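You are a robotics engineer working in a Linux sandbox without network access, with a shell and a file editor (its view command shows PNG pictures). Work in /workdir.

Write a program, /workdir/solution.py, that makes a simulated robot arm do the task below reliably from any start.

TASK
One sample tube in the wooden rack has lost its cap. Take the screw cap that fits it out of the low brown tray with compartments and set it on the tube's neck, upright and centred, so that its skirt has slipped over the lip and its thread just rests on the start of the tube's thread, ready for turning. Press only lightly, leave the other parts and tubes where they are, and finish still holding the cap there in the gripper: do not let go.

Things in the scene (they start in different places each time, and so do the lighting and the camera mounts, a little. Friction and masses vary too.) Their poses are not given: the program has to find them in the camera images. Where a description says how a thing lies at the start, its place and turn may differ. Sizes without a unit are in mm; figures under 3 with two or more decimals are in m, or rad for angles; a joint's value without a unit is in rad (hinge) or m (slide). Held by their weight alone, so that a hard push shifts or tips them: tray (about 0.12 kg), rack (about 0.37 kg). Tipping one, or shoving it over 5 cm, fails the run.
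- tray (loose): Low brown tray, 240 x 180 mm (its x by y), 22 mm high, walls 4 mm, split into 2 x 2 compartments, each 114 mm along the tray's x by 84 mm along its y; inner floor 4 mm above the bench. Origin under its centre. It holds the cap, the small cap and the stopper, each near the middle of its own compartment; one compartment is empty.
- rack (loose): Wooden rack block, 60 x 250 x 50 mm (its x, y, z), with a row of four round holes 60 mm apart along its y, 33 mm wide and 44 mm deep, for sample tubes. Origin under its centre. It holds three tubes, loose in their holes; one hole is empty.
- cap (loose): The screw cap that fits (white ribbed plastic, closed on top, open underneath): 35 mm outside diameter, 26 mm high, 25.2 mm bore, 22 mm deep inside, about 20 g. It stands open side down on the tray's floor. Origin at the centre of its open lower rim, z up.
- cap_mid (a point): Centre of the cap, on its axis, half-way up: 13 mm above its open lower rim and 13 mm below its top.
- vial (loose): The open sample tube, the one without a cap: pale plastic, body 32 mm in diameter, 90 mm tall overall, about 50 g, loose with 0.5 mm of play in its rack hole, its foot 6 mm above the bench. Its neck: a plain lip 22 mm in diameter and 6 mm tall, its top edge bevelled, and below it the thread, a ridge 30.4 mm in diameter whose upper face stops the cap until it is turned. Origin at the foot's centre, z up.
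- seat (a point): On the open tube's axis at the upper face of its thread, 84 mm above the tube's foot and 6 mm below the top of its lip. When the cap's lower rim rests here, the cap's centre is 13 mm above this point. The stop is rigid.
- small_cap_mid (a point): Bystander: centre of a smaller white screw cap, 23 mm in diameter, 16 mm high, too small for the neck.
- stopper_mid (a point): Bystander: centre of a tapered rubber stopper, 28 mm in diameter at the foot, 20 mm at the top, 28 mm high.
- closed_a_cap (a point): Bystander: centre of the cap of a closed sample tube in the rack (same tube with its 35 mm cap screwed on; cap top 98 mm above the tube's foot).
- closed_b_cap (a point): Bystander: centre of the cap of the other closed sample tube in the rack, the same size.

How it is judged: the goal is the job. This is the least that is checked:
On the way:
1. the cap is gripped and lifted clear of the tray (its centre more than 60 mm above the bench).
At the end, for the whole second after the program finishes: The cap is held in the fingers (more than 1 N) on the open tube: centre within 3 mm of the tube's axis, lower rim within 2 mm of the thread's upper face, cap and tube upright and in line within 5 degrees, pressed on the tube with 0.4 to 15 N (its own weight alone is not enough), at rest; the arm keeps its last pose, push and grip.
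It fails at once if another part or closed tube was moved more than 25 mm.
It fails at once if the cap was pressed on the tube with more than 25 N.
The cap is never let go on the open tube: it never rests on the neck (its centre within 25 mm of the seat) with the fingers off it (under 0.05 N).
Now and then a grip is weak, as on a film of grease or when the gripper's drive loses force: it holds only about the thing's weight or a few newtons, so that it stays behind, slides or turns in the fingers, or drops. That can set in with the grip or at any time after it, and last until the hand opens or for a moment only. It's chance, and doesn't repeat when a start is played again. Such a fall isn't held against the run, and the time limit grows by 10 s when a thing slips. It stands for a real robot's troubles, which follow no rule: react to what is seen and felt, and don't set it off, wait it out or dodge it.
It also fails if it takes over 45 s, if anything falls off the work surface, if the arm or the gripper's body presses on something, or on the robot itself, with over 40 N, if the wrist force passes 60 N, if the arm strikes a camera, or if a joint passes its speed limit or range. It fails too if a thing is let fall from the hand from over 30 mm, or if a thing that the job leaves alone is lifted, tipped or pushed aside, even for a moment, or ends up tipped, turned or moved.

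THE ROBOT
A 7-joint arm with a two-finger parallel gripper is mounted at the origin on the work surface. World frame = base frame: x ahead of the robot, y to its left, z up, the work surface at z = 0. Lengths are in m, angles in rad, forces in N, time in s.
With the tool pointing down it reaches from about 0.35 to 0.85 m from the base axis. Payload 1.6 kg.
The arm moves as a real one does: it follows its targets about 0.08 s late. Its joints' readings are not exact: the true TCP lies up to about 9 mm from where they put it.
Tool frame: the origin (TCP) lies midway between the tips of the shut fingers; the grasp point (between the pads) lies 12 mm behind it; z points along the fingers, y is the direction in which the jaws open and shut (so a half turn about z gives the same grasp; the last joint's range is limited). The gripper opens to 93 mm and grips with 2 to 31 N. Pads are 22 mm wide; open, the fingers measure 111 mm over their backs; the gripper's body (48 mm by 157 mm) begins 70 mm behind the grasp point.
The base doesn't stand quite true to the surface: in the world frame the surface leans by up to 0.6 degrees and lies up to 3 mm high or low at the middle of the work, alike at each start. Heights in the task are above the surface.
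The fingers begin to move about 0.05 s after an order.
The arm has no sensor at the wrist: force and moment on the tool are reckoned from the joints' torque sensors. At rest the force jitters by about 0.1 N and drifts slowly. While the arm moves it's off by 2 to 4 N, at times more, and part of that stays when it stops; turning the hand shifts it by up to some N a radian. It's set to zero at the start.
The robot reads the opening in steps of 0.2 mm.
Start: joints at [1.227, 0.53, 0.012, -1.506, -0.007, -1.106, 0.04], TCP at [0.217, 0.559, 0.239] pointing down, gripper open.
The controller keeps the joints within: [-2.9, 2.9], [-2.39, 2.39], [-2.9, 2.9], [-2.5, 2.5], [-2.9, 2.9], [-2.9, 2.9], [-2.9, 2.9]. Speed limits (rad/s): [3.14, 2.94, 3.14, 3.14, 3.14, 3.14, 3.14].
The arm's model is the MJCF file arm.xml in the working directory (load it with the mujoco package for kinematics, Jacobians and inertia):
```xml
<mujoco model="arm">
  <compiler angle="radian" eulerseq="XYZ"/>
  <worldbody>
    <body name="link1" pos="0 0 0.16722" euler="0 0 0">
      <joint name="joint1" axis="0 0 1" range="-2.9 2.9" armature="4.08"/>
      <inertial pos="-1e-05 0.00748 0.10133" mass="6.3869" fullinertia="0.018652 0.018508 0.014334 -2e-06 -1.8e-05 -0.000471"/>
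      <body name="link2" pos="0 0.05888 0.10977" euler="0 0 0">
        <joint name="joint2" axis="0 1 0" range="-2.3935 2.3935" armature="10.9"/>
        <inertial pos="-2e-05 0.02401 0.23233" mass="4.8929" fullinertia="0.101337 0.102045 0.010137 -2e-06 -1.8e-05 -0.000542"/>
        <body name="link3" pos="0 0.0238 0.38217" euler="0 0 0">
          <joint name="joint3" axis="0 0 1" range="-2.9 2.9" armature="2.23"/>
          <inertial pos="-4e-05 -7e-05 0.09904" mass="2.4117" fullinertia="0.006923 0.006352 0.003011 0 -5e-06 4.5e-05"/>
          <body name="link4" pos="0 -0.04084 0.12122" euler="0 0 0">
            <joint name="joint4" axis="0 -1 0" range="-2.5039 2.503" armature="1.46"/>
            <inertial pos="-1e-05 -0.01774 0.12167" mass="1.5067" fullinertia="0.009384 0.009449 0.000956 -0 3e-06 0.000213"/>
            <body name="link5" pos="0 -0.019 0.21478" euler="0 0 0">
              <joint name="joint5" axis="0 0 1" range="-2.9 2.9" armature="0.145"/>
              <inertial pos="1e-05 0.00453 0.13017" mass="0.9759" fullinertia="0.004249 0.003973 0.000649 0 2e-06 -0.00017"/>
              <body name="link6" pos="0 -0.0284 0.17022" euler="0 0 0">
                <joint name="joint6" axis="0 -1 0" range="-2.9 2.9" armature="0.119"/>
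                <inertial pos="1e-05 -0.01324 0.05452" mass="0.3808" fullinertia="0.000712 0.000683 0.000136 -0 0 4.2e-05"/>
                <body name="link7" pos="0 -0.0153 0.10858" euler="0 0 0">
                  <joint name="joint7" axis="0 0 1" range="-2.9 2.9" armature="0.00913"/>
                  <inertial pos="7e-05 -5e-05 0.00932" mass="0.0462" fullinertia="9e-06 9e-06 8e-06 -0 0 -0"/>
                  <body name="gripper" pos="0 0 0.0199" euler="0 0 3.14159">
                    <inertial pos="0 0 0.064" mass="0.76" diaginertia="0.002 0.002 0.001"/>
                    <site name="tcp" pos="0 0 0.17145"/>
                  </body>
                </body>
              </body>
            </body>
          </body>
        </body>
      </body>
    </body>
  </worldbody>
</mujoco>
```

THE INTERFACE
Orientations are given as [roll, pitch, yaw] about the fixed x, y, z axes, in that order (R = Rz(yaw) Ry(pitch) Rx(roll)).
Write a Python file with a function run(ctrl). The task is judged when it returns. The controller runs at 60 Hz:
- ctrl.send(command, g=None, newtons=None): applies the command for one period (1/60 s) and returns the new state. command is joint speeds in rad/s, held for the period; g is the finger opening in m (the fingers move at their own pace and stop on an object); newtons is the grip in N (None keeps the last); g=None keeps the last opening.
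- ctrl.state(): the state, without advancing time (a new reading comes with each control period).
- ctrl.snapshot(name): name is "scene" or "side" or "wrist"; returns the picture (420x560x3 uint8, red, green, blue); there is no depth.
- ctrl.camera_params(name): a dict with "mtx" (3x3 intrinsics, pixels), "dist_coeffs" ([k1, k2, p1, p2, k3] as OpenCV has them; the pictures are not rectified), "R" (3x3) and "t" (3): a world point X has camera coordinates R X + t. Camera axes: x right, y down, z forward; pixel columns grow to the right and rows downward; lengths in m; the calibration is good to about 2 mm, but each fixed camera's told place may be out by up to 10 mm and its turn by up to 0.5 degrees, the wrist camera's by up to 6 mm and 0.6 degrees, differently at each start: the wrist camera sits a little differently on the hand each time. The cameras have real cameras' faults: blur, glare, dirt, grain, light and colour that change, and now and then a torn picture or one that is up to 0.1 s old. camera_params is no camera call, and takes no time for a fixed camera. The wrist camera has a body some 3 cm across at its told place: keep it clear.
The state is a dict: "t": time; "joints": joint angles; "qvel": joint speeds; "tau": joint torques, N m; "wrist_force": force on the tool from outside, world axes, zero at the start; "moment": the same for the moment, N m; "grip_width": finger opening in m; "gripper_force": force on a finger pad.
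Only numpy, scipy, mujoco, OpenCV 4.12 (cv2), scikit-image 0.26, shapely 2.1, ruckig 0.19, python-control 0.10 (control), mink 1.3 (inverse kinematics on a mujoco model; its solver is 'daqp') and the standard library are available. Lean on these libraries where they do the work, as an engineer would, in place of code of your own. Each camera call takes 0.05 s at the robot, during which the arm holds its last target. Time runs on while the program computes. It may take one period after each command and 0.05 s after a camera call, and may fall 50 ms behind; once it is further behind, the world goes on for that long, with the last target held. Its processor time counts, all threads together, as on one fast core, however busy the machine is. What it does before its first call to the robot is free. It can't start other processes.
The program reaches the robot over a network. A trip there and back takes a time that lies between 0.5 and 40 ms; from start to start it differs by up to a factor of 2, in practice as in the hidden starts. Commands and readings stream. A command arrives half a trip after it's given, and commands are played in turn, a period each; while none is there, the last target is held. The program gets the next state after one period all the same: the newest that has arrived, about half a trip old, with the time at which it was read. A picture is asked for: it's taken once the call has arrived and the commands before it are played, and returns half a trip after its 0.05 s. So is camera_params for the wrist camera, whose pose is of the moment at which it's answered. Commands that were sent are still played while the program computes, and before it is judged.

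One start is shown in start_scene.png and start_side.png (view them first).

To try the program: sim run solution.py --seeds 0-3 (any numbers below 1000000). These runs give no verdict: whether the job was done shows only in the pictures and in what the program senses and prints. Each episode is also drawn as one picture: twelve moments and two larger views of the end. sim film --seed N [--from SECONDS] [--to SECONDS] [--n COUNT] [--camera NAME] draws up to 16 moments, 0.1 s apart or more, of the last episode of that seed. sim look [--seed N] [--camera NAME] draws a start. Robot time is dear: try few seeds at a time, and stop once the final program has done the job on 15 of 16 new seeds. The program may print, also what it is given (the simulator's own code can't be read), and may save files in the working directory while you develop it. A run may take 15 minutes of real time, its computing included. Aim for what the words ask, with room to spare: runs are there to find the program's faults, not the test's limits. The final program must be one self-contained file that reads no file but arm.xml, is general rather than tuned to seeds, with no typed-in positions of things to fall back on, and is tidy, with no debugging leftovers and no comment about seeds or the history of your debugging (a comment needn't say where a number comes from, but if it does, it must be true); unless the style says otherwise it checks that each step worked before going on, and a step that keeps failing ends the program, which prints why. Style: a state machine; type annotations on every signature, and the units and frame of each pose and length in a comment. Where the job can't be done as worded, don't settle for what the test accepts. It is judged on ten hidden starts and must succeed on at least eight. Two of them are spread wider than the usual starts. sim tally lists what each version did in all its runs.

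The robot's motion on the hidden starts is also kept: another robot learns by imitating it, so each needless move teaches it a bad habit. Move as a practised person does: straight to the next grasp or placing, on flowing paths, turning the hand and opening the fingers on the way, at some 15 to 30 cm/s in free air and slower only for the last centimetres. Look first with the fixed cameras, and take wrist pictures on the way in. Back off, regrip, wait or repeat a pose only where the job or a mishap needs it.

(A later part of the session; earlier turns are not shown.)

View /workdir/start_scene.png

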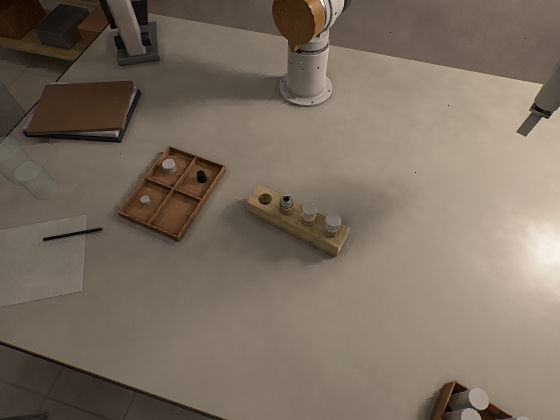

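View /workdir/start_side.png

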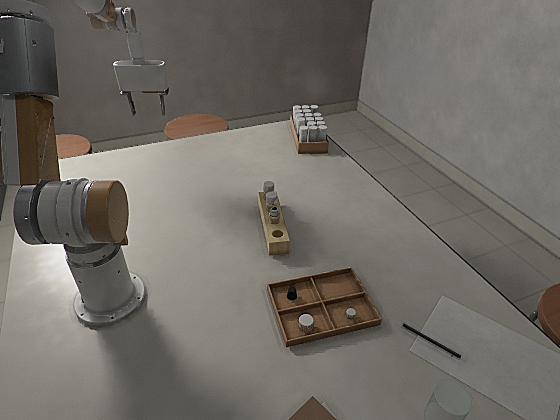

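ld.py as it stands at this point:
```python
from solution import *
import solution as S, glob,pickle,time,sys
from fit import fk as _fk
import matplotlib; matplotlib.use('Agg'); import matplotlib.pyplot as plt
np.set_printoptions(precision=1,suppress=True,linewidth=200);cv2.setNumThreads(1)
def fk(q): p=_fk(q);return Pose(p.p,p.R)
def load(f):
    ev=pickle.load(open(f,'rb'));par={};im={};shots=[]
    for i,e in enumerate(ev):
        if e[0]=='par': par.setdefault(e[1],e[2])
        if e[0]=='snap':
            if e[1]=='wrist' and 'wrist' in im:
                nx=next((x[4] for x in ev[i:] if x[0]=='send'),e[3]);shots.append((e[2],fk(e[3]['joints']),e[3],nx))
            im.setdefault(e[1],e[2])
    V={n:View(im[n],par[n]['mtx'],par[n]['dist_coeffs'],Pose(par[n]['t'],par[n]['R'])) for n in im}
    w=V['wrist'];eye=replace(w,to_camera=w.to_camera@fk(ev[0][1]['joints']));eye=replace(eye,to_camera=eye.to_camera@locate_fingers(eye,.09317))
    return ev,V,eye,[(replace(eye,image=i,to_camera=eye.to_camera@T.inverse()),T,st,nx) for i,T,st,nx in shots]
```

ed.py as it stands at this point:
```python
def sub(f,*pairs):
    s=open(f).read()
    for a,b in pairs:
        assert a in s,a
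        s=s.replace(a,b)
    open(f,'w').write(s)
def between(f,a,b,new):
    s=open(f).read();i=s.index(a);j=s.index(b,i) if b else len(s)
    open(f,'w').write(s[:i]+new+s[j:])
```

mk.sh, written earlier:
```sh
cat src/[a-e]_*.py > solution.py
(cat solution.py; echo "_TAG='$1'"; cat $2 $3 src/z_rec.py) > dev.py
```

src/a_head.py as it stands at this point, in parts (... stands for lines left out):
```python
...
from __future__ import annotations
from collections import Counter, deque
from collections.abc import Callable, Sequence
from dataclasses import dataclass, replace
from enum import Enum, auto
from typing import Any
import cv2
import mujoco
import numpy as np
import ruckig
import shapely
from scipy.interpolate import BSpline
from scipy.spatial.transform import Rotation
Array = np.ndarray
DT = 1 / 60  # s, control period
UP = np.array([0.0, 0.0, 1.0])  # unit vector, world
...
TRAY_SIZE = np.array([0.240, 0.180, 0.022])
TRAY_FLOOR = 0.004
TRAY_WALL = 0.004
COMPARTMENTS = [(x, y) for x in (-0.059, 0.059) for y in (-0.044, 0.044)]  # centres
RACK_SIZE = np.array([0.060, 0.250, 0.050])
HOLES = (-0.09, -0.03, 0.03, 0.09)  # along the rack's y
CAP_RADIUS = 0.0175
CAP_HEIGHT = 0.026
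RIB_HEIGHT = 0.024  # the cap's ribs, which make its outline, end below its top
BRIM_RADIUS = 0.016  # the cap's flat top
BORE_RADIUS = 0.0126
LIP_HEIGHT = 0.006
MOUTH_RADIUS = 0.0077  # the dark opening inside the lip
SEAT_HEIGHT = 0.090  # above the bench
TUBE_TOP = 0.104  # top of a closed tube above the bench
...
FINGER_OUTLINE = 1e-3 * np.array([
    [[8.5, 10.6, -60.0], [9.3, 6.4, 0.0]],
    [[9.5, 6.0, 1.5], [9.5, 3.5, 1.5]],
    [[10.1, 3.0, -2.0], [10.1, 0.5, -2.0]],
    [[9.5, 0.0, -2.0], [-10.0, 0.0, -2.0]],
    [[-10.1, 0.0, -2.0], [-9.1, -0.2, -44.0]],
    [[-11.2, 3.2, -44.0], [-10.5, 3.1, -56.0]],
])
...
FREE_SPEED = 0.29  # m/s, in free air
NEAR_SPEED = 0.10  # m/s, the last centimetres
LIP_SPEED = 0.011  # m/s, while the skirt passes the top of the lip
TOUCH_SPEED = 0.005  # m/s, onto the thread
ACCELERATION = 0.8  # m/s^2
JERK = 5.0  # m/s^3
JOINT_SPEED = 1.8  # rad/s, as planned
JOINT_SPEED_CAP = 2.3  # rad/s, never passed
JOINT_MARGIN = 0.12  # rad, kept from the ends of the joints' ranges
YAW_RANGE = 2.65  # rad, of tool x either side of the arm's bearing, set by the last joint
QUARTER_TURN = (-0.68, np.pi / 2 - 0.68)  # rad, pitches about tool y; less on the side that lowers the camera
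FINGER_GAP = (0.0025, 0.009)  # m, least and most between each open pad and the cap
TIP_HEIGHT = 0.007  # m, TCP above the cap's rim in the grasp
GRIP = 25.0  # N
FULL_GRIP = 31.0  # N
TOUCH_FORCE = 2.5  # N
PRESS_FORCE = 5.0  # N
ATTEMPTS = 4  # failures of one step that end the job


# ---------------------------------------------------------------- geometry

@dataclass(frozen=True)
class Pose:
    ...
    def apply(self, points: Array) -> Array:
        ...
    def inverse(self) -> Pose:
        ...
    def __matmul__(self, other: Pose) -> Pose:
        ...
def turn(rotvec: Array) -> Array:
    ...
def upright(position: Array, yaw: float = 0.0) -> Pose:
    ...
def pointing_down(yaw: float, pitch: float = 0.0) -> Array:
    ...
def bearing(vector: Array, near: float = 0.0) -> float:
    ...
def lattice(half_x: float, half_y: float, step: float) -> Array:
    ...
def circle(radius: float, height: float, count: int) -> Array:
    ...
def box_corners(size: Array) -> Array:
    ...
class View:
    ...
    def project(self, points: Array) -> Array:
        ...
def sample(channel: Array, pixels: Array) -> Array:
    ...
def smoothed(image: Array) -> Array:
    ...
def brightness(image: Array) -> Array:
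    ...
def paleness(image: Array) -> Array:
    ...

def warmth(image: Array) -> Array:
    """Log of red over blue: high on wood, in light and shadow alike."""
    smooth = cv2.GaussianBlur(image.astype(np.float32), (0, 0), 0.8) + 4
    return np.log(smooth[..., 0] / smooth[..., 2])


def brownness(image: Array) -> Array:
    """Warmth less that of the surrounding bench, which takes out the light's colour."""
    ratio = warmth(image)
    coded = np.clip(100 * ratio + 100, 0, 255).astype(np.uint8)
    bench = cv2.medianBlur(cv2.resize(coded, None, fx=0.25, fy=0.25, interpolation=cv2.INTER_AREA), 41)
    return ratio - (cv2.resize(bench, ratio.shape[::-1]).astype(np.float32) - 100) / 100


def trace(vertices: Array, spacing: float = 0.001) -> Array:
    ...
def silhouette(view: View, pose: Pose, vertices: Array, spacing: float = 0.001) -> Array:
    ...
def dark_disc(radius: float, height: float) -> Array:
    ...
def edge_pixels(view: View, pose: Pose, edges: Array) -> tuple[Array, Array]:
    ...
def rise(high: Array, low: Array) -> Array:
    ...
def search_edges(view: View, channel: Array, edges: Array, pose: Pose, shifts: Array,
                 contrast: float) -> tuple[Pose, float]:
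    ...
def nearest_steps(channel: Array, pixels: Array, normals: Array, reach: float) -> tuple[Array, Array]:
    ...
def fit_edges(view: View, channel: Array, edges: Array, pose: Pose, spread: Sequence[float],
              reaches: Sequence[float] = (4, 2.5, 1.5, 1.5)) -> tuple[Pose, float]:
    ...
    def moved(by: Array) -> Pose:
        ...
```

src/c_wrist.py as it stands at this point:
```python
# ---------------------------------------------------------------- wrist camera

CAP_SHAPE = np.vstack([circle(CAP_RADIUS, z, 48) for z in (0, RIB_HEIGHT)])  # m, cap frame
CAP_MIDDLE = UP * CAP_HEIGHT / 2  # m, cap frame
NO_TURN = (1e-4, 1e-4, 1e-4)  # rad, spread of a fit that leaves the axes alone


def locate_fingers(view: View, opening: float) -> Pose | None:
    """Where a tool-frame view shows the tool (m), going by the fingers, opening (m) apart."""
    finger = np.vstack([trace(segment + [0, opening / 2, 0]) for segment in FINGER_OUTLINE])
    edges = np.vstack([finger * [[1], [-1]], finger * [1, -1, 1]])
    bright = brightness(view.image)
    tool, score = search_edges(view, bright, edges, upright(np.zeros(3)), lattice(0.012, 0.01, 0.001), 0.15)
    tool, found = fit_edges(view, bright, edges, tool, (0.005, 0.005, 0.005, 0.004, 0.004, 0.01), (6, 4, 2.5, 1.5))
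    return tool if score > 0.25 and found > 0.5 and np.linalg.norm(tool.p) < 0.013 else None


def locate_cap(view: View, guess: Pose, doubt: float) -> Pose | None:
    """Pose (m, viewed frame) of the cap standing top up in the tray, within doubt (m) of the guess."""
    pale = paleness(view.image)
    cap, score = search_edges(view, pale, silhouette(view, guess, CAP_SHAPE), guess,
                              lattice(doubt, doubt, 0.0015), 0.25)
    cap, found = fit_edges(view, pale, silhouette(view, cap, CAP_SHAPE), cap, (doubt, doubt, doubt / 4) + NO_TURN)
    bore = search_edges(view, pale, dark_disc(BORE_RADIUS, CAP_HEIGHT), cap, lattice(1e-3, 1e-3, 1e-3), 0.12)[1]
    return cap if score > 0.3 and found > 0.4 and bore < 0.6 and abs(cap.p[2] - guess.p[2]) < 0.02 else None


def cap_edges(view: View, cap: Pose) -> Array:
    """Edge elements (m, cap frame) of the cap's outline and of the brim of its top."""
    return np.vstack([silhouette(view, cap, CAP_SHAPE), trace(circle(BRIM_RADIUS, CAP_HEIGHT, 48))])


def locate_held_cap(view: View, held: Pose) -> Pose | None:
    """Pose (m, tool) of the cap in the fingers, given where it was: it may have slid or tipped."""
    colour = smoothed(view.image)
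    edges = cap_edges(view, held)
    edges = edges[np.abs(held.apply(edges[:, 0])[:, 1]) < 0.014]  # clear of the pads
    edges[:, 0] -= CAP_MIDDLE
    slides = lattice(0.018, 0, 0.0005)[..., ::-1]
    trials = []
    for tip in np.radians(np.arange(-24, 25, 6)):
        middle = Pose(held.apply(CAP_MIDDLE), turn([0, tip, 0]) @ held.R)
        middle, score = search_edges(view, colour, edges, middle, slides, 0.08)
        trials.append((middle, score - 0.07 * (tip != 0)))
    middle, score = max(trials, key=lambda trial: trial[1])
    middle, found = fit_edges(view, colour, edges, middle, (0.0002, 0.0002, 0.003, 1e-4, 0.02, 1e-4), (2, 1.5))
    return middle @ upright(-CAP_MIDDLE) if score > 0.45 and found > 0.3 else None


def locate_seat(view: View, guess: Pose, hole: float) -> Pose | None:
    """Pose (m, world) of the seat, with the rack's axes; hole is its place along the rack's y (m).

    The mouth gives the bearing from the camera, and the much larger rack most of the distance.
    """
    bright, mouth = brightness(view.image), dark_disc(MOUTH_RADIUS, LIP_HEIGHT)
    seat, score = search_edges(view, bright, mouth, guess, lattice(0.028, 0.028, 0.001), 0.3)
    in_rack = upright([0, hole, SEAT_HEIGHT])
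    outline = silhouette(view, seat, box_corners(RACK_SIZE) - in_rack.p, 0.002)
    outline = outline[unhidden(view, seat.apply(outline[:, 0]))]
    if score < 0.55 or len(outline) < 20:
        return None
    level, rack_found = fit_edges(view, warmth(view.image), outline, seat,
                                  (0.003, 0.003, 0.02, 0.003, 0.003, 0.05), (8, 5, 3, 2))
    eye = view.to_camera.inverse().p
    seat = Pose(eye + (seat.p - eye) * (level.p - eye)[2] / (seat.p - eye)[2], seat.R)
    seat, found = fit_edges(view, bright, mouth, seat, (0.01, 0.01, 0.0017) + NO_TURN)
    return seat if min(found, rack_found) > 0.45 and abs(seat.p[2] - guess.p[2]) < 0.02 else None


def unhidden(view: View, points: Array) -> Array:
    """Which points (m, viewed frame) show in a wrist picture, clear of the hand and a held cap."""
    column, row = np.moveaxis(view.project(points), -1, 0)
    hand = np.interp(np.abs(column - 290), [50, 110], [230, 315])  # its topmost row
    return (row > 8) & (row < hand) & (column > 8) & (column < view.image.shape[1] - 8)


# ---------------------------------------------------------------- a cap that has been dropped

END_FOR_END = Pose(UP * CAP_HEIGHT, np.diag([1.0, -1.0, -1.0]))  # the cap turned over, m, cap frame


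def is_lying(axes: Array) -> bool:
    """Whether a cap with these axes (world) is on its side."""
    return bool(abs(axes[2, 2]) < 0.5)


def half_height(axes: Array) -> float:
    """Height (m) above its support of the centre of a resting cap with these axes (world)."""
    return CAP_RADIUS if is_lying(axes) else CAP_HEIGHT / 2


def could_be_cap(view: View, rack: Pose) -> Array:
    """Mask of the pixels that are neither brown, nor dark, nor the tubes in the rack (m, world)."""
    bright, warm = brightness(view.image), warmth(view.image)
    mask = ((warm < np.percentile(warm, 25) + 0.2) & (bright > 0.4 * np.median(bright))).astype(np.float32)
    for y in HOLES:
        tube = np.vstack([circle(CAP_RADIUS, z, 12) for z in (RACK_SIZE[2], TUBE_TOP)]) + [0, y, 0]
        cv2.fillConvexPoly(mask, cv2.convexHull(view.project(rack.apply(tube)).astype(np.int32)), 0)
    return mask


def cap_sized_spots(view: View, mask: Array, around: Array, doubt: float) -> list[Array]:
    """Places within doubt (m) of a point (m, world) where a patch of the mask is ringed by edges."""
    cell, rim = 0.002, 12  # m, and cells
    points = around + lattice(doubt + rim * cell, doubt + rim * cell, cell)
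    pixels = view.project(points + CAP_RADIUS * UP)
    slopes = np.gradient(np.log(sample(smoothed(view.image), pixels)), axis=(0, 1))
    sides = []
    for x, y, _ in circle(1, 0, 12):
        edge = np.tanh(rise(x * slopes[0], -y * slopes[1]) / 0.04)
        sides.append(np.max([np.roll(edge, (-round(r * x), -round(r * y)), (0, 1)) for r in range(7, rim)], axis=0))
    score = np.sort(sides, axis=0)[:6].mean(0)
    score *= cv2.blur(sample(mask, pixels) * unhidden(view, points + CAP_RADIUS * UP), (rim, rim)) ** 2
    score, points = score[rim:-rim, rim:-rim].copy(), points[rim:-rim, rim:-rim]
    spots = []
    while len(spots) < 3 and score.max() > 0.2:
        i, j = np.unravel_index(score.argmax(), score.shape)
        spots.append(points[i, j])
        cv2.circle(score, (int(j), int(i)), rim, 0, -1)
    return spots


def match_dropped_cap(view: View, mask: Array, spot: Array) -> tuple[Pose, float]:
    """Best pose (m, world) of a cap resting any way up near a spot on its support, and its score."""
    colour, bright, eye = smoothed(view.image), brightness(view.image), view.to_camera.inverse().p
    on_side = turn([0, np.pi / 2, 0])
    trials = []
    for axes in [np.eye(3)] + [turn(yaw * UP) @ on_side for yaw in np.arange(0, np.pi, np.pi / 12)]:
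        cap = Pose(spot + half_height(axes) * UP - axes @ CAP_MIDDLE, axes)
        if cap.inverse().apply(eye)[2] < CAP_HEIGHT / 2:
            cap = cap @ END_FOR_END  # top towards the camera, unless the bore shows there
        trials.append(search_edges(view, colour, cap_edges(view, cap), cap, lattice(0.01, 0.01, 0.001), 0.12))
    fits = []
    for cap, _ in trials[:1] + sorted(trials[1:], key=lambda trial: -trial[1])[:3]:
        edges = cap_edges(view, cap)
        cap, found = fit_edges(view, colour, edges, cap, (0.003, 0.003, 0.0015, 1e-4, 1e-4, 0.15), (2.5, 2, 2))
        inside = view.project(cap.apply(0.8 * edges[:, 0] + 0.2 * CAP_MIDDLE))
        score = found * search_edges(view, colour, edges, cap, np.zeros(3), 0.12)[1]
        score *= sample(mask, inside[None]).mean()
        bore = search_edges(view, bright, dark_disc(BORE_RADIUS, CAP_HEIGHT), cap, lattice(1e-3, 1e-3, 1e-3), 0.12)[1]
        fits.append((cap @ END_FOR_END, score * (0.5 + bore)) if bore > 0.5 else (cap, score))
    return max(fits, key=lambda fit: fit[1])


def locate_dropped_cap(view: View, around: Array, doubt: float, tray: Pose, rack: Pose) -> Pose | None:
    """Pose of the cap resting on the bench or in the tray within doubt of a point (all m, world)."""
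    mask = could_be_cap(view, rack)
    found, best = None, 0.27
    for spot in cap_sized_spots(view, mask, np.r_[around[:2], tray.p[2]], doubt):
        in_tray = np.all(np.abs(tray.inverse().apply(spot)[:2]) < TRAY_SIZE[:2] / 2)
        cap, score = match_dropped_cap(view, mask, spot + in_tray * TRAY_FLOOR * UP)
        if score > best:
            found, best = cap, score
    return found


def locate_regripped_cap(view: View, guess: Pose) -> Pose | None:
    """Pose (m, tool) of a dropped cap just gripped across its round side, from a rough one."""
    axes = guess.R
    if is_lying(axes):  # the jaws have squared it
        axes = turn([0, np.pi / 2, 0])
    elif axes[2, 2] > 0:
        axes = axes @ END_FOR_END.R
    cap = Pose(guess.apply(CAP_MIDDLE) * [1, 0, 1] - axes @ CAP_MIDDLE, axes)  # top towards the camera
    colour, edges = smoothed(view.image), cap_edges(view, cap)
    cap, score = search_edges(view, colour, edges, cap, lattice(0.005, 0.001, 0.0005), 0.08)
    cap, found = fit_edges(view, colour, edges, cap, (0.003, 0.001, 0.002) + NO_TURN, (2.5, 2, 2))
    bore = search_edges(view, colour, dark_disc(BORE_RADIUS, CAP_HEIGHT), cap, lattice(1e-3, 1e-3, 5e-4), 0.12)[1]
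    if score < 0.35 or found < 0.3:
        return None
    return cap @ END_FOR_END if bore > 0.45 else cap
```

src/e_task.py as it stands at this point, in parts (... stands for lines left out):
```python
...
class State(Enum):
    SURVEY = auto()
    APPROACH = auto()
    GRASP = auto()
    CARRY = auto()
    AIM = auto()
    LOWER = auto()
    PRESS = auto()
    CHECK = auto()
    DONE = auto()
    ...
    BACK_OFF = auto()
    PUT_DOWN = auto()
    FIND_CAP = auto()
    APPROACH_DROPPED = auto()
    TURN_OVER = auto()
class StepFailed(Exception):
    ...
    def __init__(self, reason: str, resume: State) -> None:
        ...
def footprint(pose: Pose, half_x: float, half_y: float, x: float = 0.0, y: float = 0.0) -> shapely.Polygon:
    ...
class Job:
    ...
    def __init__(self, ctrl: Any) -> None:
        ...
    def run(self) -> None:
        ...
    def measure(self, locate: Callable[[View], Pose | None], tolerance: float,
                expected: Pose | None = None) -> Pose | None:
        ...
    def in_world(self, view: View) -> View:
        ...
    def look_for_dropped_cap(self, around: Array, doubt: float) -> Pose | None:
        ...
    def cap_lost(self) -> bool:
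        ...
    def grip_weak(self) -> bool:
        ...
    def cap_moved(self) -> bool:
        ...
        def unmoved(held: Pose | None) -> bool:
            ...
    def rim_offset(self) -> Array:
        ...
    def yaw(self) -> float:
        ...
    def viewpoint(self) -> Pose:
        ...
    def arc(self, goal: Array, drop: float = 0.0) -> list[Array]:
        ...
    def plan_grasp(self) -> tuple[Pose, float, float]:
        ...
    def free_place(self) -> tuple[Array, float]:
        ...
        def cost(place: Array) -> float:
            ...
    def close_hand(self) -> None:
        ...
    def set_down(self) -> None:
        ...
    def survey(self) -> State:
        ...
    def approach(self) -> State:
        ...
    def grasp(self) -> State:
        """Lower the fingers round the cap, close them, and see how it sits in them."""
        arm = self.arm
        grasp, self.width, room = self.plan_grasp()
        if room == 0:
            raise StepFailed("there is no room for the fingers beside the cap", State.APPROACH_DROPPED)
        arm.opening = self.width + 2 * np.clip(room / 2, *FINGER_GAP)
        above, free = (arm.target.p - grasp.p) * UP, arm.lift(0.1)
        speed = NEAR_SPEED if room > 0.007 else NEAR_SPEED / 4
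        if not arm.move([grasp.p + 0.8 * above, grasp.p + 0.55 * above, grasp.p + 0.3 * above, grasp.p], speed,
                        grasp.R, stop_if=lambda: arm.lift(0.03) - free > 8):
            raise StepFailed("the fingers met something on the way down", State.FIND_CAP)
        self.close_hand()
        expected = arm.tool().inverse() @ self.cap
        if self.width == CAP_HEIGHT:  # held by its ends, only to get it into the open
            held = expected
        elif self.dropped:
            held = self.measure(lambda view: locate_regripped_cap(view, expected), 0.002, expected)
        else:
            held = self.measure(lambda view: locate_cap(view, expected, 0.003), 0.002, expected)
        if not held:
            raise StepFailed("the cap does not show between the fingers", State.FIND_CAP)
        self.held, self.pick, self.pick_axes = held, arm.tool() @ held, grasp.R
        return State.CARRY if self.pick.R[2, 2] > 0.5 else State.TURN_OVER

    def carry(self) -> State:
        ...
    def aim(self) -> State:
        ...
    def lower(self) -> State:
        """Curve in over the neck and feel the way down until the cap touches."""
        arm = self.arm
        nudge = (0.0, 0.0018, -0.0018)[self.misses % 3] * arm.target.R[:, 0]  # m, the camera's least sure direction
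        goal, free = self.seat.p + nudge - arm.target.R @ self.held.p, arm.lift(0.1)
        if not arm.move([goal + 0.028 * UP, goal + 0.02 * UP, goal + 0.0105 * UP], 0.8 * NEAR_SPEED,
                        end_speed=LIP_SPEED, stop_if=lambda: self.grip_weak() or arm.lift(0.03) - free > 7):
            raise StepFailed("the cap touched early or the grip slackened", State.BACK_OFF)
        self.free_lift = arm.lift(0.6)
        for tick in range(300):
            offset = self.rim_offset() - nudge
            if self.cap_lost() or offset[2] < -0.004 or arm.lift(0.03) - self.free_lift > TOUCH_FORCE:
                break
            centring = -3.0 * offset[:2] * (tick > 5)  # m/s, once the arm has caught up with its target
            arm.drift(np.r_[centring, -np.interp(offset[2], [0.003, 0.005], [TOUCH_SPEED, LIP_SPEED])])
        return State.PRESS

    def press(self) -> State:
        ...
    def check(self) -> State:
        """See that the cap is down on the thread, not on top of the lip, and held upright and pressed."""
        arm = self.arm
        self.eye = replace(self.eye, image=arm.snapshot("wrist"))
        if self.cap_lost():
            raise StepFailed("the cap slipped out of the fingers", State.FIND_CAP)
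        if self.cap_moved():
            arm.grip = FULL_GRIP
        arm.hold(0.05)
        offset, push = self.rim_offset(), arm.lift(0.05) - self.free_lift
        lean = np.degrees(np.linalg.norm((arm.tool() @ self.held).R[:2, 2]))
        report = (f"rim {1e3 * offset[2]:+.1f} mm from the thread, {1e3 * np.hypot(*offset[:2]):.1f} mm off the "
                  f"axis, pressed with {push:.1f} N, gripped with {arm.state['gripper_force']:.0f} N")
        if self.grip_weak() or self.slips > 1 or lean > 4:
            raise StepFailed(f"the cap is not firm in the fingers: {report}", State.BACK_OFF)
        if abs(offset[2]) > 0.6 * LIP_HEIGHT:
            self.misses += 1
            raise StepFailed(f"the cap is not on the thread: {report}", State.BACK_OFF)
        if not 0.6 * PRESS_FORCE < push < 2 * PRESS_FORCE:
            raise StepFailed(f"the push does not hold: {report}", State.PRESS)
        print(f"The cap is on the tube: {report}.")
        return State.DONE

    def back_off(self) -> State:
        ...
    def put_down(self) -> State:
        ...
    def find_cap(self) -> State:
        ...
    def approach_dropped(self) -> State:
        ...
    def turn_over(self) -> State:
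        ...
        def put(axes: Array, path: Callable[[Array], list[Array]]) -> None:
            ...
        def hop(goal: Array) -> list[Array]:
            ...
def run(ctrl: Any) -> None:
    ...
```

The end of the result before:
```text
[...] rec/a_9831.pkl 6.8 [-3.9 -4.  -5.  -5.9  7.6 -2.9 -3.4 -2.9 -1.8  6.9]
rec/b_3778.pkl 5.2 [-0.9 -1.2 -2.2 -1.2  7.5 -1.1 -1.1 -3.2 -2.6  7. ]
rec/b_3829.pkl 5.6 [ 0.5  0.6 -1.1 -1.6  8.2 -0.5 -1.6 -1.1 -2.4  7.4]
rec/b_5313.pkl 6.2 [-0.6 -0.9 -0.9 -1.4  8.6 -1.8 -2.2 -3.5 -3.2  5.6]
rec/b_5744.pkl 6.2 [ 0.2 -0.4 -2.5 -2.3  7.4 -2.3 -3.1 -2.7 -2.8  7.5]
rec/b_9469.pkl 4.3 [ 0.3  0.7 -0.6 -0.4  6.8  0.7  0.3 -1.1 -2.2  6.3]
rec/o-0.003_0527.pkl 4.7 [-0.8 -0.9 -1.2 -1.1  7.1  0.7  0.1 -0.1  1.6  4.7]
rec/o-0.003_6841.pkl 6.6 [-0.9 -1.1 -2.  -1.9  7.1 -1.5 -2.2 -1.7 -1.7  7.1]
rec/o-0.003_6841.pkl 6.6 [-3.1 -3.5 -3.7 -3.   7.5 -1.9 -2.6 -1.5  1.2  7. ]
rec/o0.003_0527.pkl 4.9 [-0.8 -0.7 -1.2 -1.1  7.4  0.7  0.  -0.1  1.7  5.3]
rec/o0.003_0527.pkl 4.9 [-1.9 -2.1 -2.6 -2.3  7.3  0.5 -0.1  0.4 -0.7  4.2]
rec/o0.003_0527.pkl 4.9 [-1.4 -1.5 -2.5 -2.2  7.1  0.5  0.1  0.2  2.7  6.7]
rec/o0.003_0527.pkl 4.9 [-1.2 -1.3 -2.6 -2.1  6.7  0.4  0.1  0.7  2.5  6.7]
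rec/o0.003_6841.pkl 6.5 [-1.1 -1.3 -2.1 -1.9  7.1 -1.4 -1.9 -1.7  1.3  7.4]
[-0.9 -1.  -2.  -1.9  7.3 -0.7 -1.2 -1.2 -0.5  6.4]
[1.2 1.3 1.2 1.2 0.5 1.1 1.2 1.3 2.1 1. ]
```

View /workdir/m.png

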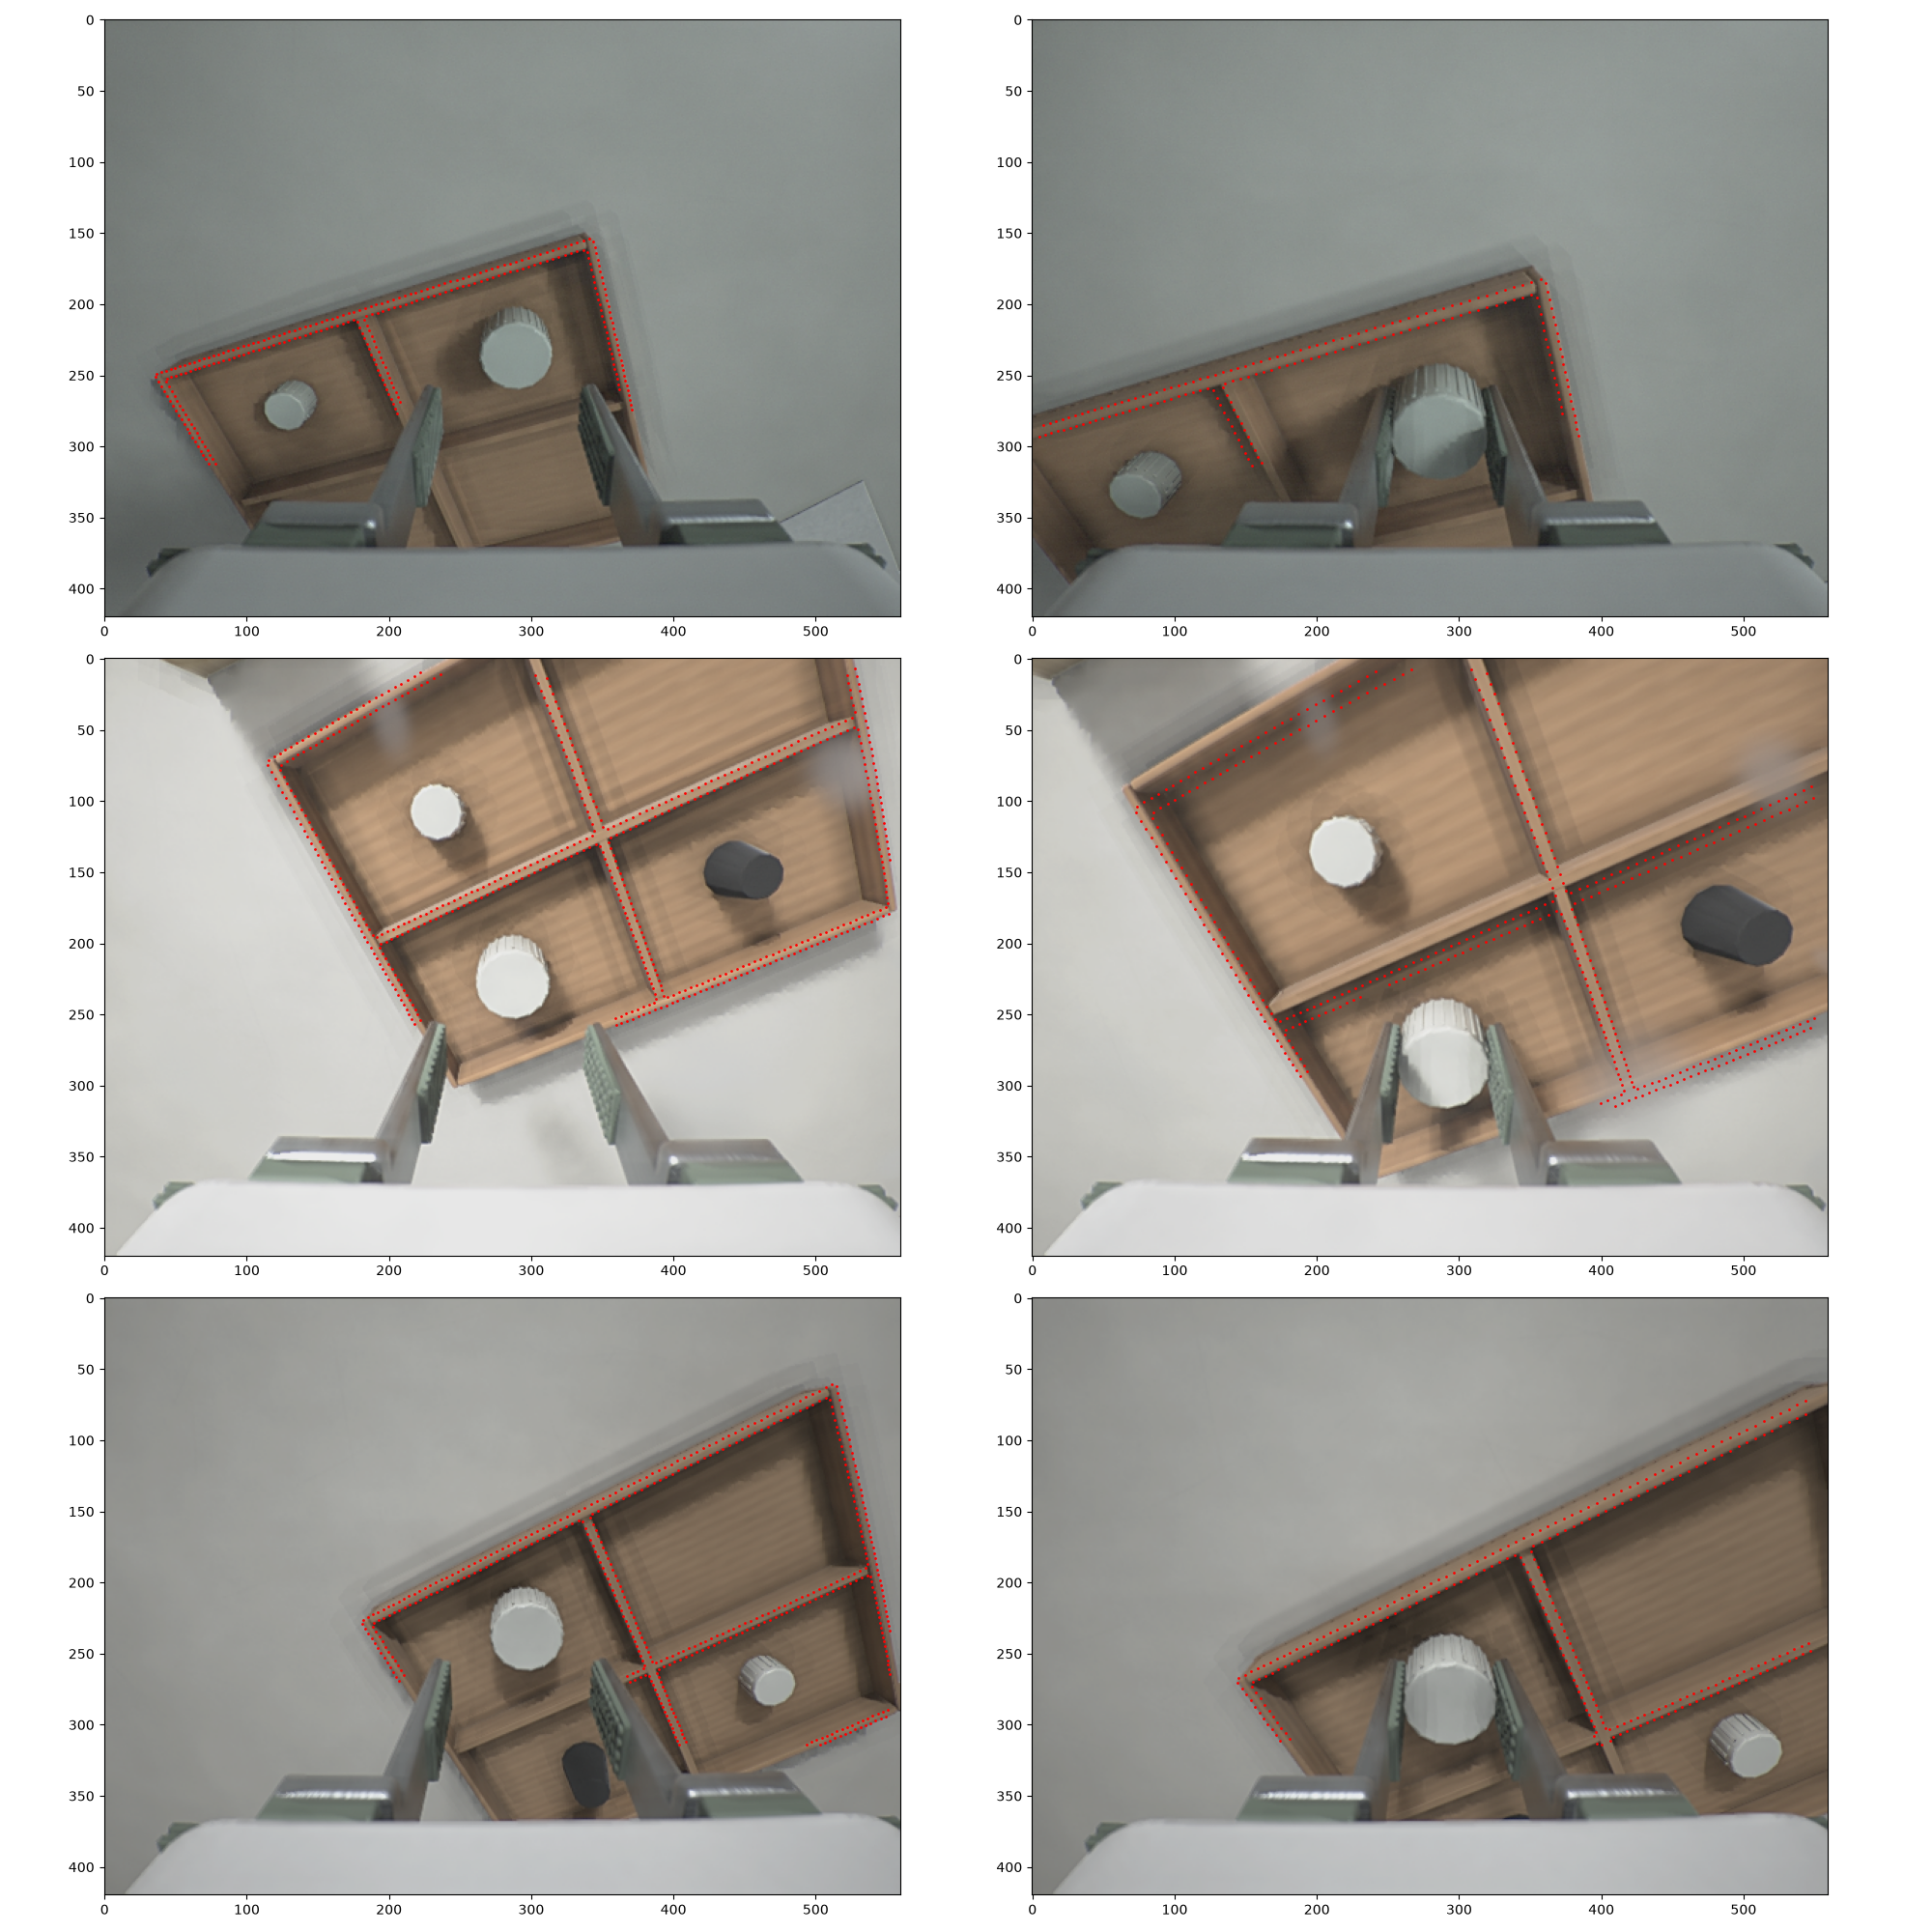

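```bash
cd /workdir; cat > t.py <<'E'
from ld import *
A=[]
def chroma(im):
    s=cv2.GaussianBlur(im.astype(np.float32),(0,0),.7);return s[...,0]-np.median(s[:330:4,::4,0]/(s[:330:4,::4,2]+1e-3))*s[...,2]
for f in sorted(glob.glob('rec/[abog]*')):
    if '4486' in f or 'o0.003_0527' in f or 'o-0.003_6841' in f: continue
    ev,V,eye,sh=load(f);fx=[V['scene'],V['side']]
    tray,c0=find_in_box(fx,TRAY_SIZE,cap_spots);rack,s0=find_in_box(fx,RACK_SIZE,seat_spots);h=min(HOLES,key=lambda h:abs(h-rack.inverse().apply(s0)[1]))
    g=[i for i,s in enumerate(sh) if s[1].p[2]<.02 and s[2]['gripper_force']>10][-1]
    c=locate_cap(sh[g][0],upright(c0),.028);z=(sh[-1][1]@sh[g][1].inverse()@c).p[2];v=sh[g+2][0]
    s=locate_seat(v,Pose(s0,rack.R),h);row=[s,fit_edges(v,brightness(v.image),dark_disc(.0077,.006),s,(.1,.1,.1)+NO_TURN,(3,3,3))[0]]
    for v in(v,sh[-1][0]):
        E=silhouette(v,s,box_corners(RACK_SIZE)-[0,h,.09],.002);E=E[unhidden(v,s.apply(E[:,0]))]
        for ch in(warmth,chroma):
            for tl in(.003,.01): row.append(fit_edges(v,ch(v.image),E,s,(.003,.003,.02,tl,tl,.05),(8,5,3,2))[0])
    row=[(z-r.p[2])*1e3 for r in row];print(f[4:].ljust(18),'%5.2f'%h,'%.1f'%(z*1e3),s.p[:2]*1e3,np.array(row),eye.to_camera.inverse().p*1e3);A.append(row)
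print(np.mean(A,0));print(np.round(np.std(A,0)*100))
E
python t.py
```

```text
a_5397.pkl         -0.03 95.0 [534.5 304.4] [-0.5  1.6 -0.7 -0.3 -0.4 -0.  -1.4 -0.8 -0.9 -0.4] [  88.    -9.4 -149.2]
a_6652.pkl          0.09 96.3 [588.  393.4] [-0.4  1.  -0.2 -0.2  0.4  0.3 -0.1 -0.1  0.3  0.3] [  89.4   -8.2 -151.8]
a_9831.pkl         -0.03 93.3 [600.9 194.5] [-2.9 -3.3 -2.5 -2.4 -1.4 -1.1 -2.6 -2.2 -1.9 -1.4] [  87.1   -3.7 -149.9]
b_3778.pkl          0.03 93.2 [595.4 158.9] [-1.1  0.8 -1.1 -1.  -1.  -0.9 -1.1 -1.  -1.  -0.9] [  80.7   -9.1 -153.9]
b_3829.pkl          0.09 95.2 [577.1 361. ] [-0.5  1.  -0.7 -0.7  0.1 -0.  -0.3 -0.5  0.2  0.1] [  83.9   -7.3 -155.7]
b_5313.pkl         -0.03 92.3 [464.7 194.6] [-1.8 -1.5 -1.8 -1.5 -1.5 -1.2 -2.1 -1.8 -1.8 -1.5] [  86.3   -5.4 -150. ]
b_5744.pkl          0.03 94.1 [555.7 326. ] [-2.3 -1.8 -2.4 -2.2 -1.4 -1.2  9.5  9.4 10.7  9.8] [  84.8   -5.7 -149.8]
b_9469.pkl          0.09 95.4 [473.2 352.6] [0.7 0.9 0.9 0.8 1.1 1.  1.6 1.6 1.5 1.5] [  84.4   -7.7 -148.7]
o-0.003_0527.pkl    0.03 94.6 [418.7 315.9] [0.7 0.8 0.9 0.8 1.  0.9 0.8 1.4 0.8 1.1] [  84.5   -7.7 -148.8]
o0.003_6841.pkl     0.09 94.9 [569.8 312.5] [-1.4 -1.3 -1.3 -1.4 -0.4 -0.5 -1.1 -1.  -0.4 -0.4] [  83.    -7.4 -149.6]
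[-0.9 -0.2 -0.9 -0.8 -0.4 -0.3  0.3  0.5  0.7  0.8]
[112. 157. 113. 105.  93.  81. 328. 320. 348. 315.]
```

```bash
cd /workdir; python - <<'E'
from ed import *
sub('src/a_head.py',("RIB_HEIGHT = 0.024  # the cap's ribs, which make its outline, end below its top","RIB_SPAN = (0.0005, 0.024)  # heights between which the ribs make the cap's outline"),
("def brownness(",'''def woodiness(image: Array) -> Array:
    """Red in excess of the bench's grey. Being linear, it keeps blurred edges in their place."""
    red, _, blue = cv2.split(cv2.GaussianBlur(image.astype(np.float32), (0, 0), 0.7))
    return red - np.median(red[::4, ::4] / (blue[::4, ::4] + 1e-3)) * blue


def brownness('''),("ATTEMPTS =","SEATED = (-0.006, 0.0024)  # m, measured heights of the rim over the seat that mean it is past the lip\nATTEMPTS ="))
sub('src/c_wrist.py',("for z in (0, RIB_HEIGHT)","for z in RIB_SPAN"),("(doubt, doubt, doubt / 4) + NO_TURN","(0.01, 0.01, 0.007) + NO_TURN"))
between('src/c_wrist.py',"    in_rack = upright(","def unhidden",'''    seat, found = fit_edges(view, bright, mouth, seat, (0.01, 0.01, 0.01) + NO_TURN)
    outline = silhouette(view, seat, box_corners(RACK_SIZE) - [0, hole, SEAT_HEIGHT], 0.002)
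    points = seat.apply(outline[:, 0])
    tubes = tube_mask(view, seat @ upright([0, -hole, -SEAT_HEIGHT]))
    outline = outline[unhidden(view, points) & (sample(tubes, view.project(points)[None])[0] == 0)]
    if score < 0.55 or found < 0.45 or len(outline) < 20:
        return None
    level, found = fit_edges(view, woodiness(view.image), outline, seat,
                             (0.002, 0.002, 0.003, 0.01, 0.01, 0.05), (6, 4, 3, 2))
    eye = view.to_camera.inverse().p
    seat = Pose(eye + (seat.p - eye) * (level.p - eye)[2] / (seat.p - eye)[2], guess.R)
    return seat if found > 0.45 and abs(seat.p[2] - guess.p[2]) < 0.02 else None


def tube_mask(view: View, rack: Pose) -> Array:
    """Mask of the pixels that a closed tube in any hole of the rack (m, world) would cover."""
    mask = np.zeros(view.image.shape[:2], np.float32)
    tube = np.vstack([circle(CAP_RADIUS + 0.002, z, 12) for z in (RACK_SIZE[2], TUBE_TOP)])
    for y in HOLES:
        cv2.fillConvexPoly(mask, cv2.convexHull(view.project(rack.apply(tube + [0, y, 0])).astype(np.int32)), 1)
    return mask


''')
between('src/c_wrist.py',"    mask = ((warm <","def cap_sized_spots",'''    return (1 - tube_mask(view, rack)) * (warm < np.percentile(warm, 25) + 0.2) * (bright > 0.4 * np.median(bright))


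''')
sub('src/e_task.py',("locate_cap(view, expected, 0.003), 0.002, expected)","locate_cap(view, expected, 0.003), 0.001)"),
("locate_regripped_cap(view, expected), 0.002, expected)","locate_regripped_cap(view, expected), 0.0015)"),
("(0.0, 0.0018, -0.0018)","(0.0, -0.0013, 0.0013)"),
('''        if self.grip_weak() or self.slips > 1 or lean > 4:''','''        seated = SEATED[0] < offset[2] < SEATED[1]
        self.misses += not seated
        if self.grip_weak() or self.slips > 1 or lean > 4:'''),
('''        if abs(offset[2]) > 0.6 * LIP_HEIGHT:
            self.misses += 1
''','''        if not seated:
'''))
E
sh mk.sh g src/y_trace.py; python t.py | cut -c1-62
python - <<'E'
from ld import *
ev=load('rec/o-0.003_0527.pkl')[0]
print(np.array([(fk(e[4]['joints']).p[2]*1e3,*e[4]['wrist_force'][1:]) for e in ev if e[0]=='send' and 8.5<e[4]['t']<9.3])[::2].T)
E
sim run dev.py --seeds 22-27 | grep -v 'drawn\|^       cap \|^       seat'
```

```text
a_5397.pkl         -0.03 96.0 [534.5 304.3] [ 1.   3.   0.4  0
a_6652.pkl          0.09 96.5 [587.9 393.2] [ 0.5  1.2  0.1 -0
a_9831.pkl         -0.03 93.6 [600.9 194.1] [-0.9 -3.1 -2.1 -2
b_3778.pkl          0.03 93.6 [595.4 158.9] [-0.5  1.  -0.7 -0
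b_3829.pkl          0.09 95.5 [577.1 360.9] [ 0.3  1.2 -0.4 -0
b_5313.pkl         -0.03 92.9 [464.6 194.5] [-0.7 -0.9 -1.2 -1
b_5744.pkl          0.03 94.7 [555.5 325.7] [-0.6 -1.5 -1.7 -1
b_9469.pkl          0.09 95.8 [473.2 352.5] [1.4 1.3 1.2 1.2 1
o-0.003_0527.pkl    0.03 95.2 [418.7 315.8] [1.4 1.5 1.4 1.3 1
o0.003_6841.pkl     0.09 95.0 [569.8 312.3] [-0.3 -1.1 -1.2 -1
[ 0.2  0.3 -0.4 -0.4  0.1  0.2  0.8  0.9  1.2  1.2]
[ 83. 172. 113. 108.  89.  82. 335. 319. 350. 320.]
[[109.  108.6 108.1 107.6 107.1 106.7 106.2 105.8 105.5 105.1 104.7 104.4 104.  103.7 103.4 103.1 102.9 102.7 102.6 102.4 102.3 102.2 102.  101.8]
 [  0.5   0.8   0.9   0.8   0.3   0.3   0.6   0.5   0.5   0.4   0.7   0.1   0.4   0.1  -0.4  -0.2  -0.6  -0.3   0.1  -0.1   0.3   0.4   0.6   0.9]
 [  0.3   0.4   0.5   0.3   0.9   0.8   0.7   1.5   2.6   0.7   1.4   1.5   1.6   0.9   0.8   1.2   1.    1.1   1.1   0.8   0.9   0.8   1.    1.3]]
seed 22: ran (26.56 s, 0.32 s of it while the program computed)
  peaks (forces smoothed over 0.04 s; joint_speed as a share of its limit): {'wrist_N': 6.12, 'joint_speed': 0.24}
  printed:
       held_cap [-0.1  0.1  5.6] 0.61 0.55 0.51 0.70
       held_cap [ 3.   0.1 16. ] 0.77 0.72 0.67 0.56
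       held_cap [ 0.2 -0.  18.2] 0.78 0.72 0.67 0.45
       held_cap [ 3.   0.1 16. ] 0.77 0.71 0.67 0.55
       held_cap [ 0.2  0.  18. ] 0.77 0.72 0.67 0.42
    11.1 s, CHECK: the cap is not on the thread: rim -11.7 mm from the thread, 0.5 mm off the axis, pressed with 6.1 N, gripped with 31 N
      11.1 BACK_OFF
       held_cap [ 0.3  0.  18. ] 0.72 0.70 0.62 0.40
      12.5 PUT_DOWN
       held_cap [-0.1  0.1  4.3] 0.61 0.53 0.48 0.62
       held_cap [-0.1  0.   4.1] 0.70 0.69 0.63 0.63
    The cap is on the tube: rim +0.8 mm from the thread, 1.0 mm off the axis, pressed with 6.1 N, gripped with 25 N.
       end 23.8 s; Fz after [6.8 6.8 6.8 6.8 6.8 6.8 6.9 6.9]
    rec g_3896
seed 23: ran (42.95 s, 0.31 s of it while the program computed)
  peaks (forces smoothed over 0.04 s; joint_speed as a share of its limit): {'wrist_N': 5.76, 'joint_speed': 0.22}
  printed:
       held_cap [-1.6 -0.1  8. ] 0.67 0.67 0.63 0.61
       held_cap [-1.7 -0.1  8. ] 0.66 0.66 0.62 0.55
       held_cap [-1.6 -0.1  7.9] 0.67 0.68 0.65 0.61
    8.8 s, AIM: the cap is not firm in the fingers
      8.8 PUT_DOWN
       held_cap [-1.  -0.3  6.8] 0.69 0.68 0.66 0.68
       held_cap [-0.9 -0.3  6.9] 0.69 0.69 0.66 0.67
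       held_cap [-1.  -0.3  6.8] 0.69 0.69 0.66 0.70
    18.1 s, AIM: the cap is not firm in the fingers
      18.1 PUT_DOWN
       held_cap [-1.1 -0.3  7.2] 0.68 0.70 0.65 0.66
       held_cap [-1.1 -0.3  7.2] 0.68 0.70 0.65 0.68
       held_cap [-1.1 -0.3  7.2] 0.68 0.70 0.66 0.62
    27.4 s, AIM: the cap is not firm in the fingers
      27.4 PUT_DOWN
    33.5 s, CARRY: the grip slackened
      33.5 PUT_DOWN
       held_cap [-1.3 -0.3  7. ] 0.68 0.68 0.64 0.63
       held_cap [-1.4 -0.3  7. ] 0.68 0.68 0.64 0.61
       held_cap [-1.4 -0.3  7. ] 0.69 0.68 0.65 0.60
    40.2 s, AIM: the cap is not firm in the fingers
    Giving up: AIM keeps failing.
       end 40.2 s; Fz after [-0.9 -0.6 -0.2 -0.1 -0.  -0.2 -0.1 -0. ]
    rec g_2232
seed 24: ran (13.32 s, 0.25 s of it while the program computed)
  peaks (forces smoothed over 0.04 s; joint_speed as a share of its limit): {'wrist_N': 6.02, 'joint_speed': 0.22}
  printed:
       held_cap [-1.2 -0.2  9.2] 0.72 0.74 0.72 0.65
       held_cap [-1.3 -0.1  8.9] 0.74 0.73 0.73 0.67
    The cap is on the tube: rim -0.9 mm from the thread, 0.2 mm off the axis, pressed with 7.0 N, gripped with 25 N.
       end 10.6 s; Fz after [6.9 6.9 6.9 7.  7.  7.  7.1 7. ]
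    rec g_0934
seed 25: ran (13.08 s, 0.25 s of it while the program computed)
  peaks (forces smoothed over 0.04 s; joint_speed as a share of its limit): {'wrist_N': 5.61, 'joint_speed': 0.25}
  printed:
       held_cap [ 0.2 -0.1  6.9] 0.69 0.68 0.64 0.73
       held_cap [ 0.2 -0.   6.4] 0.75 0.75 0.68 0.66
    The cap is on the tube: rim +0.2 mm from the thread, 0.3 mm off the axis, pressed with 5.2 N, gripped with 25 N.
       end 10.4 s; Fz after [6.9 6.8 6.8 6.8 6.8 6.9 6.8 6.9]
    rec g_6900
seed 26: ran (12.64 s, 0.24 s of it while the program computed)
  peaks (forces smoothed over 0.04 s; joint_speed as a share of its limit): {'wrist_N': 7.74, 'joint_speed': 0.2}
  printed:
       held_cap [-0.8  0.1  8.2] 0.65 0.65 0.60 0.82
       held_cap [-0.8  0.1  7.6] 0.74 0.74 0.66 0.68
    The cap is on the tube: rim -0.3 mm from the thread, 0.2 mm off the axis, pressed with 8.1 N, gripped with 25 N.
       end 9.9 s; Fz after [7.5 7.5 7.5 7.5 7.5 7.5 7.5 7.6]
    rec g_1099
seed 27: ran (12.87 s, 0.23 s of it while the program computed)
  peaks (forces smoothed over 0.04 s; joint_speed as a share of its limit): {'wrist_N': 5.61, 'joint_speed': 0.26}
  printed:
       held_cap [ 0.3 -0.   6.3] 0.60 0.62 0.59 0.64
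       held_cap [-3.2 -0.2 22.4] 0.63 0.65 0.58 0.47
       held_cap [ 0.5 -0.1  6.5] 0.65 0.68 0.59 0.63
       held_cap [ 0.5 -0.1  6.5] 0.65 0.68 0.59 0.63
    The cap is on the tube: rim +1.7 mm from the thread, 0.4 mm off the axis, pressed with 7.8 N, gripped with 25 N.
       end 10.2 s; Fz after [8.  8.  7.9 7.9 7.9 7.9 7.9 7.9]
    rec g_7297
6 run
```

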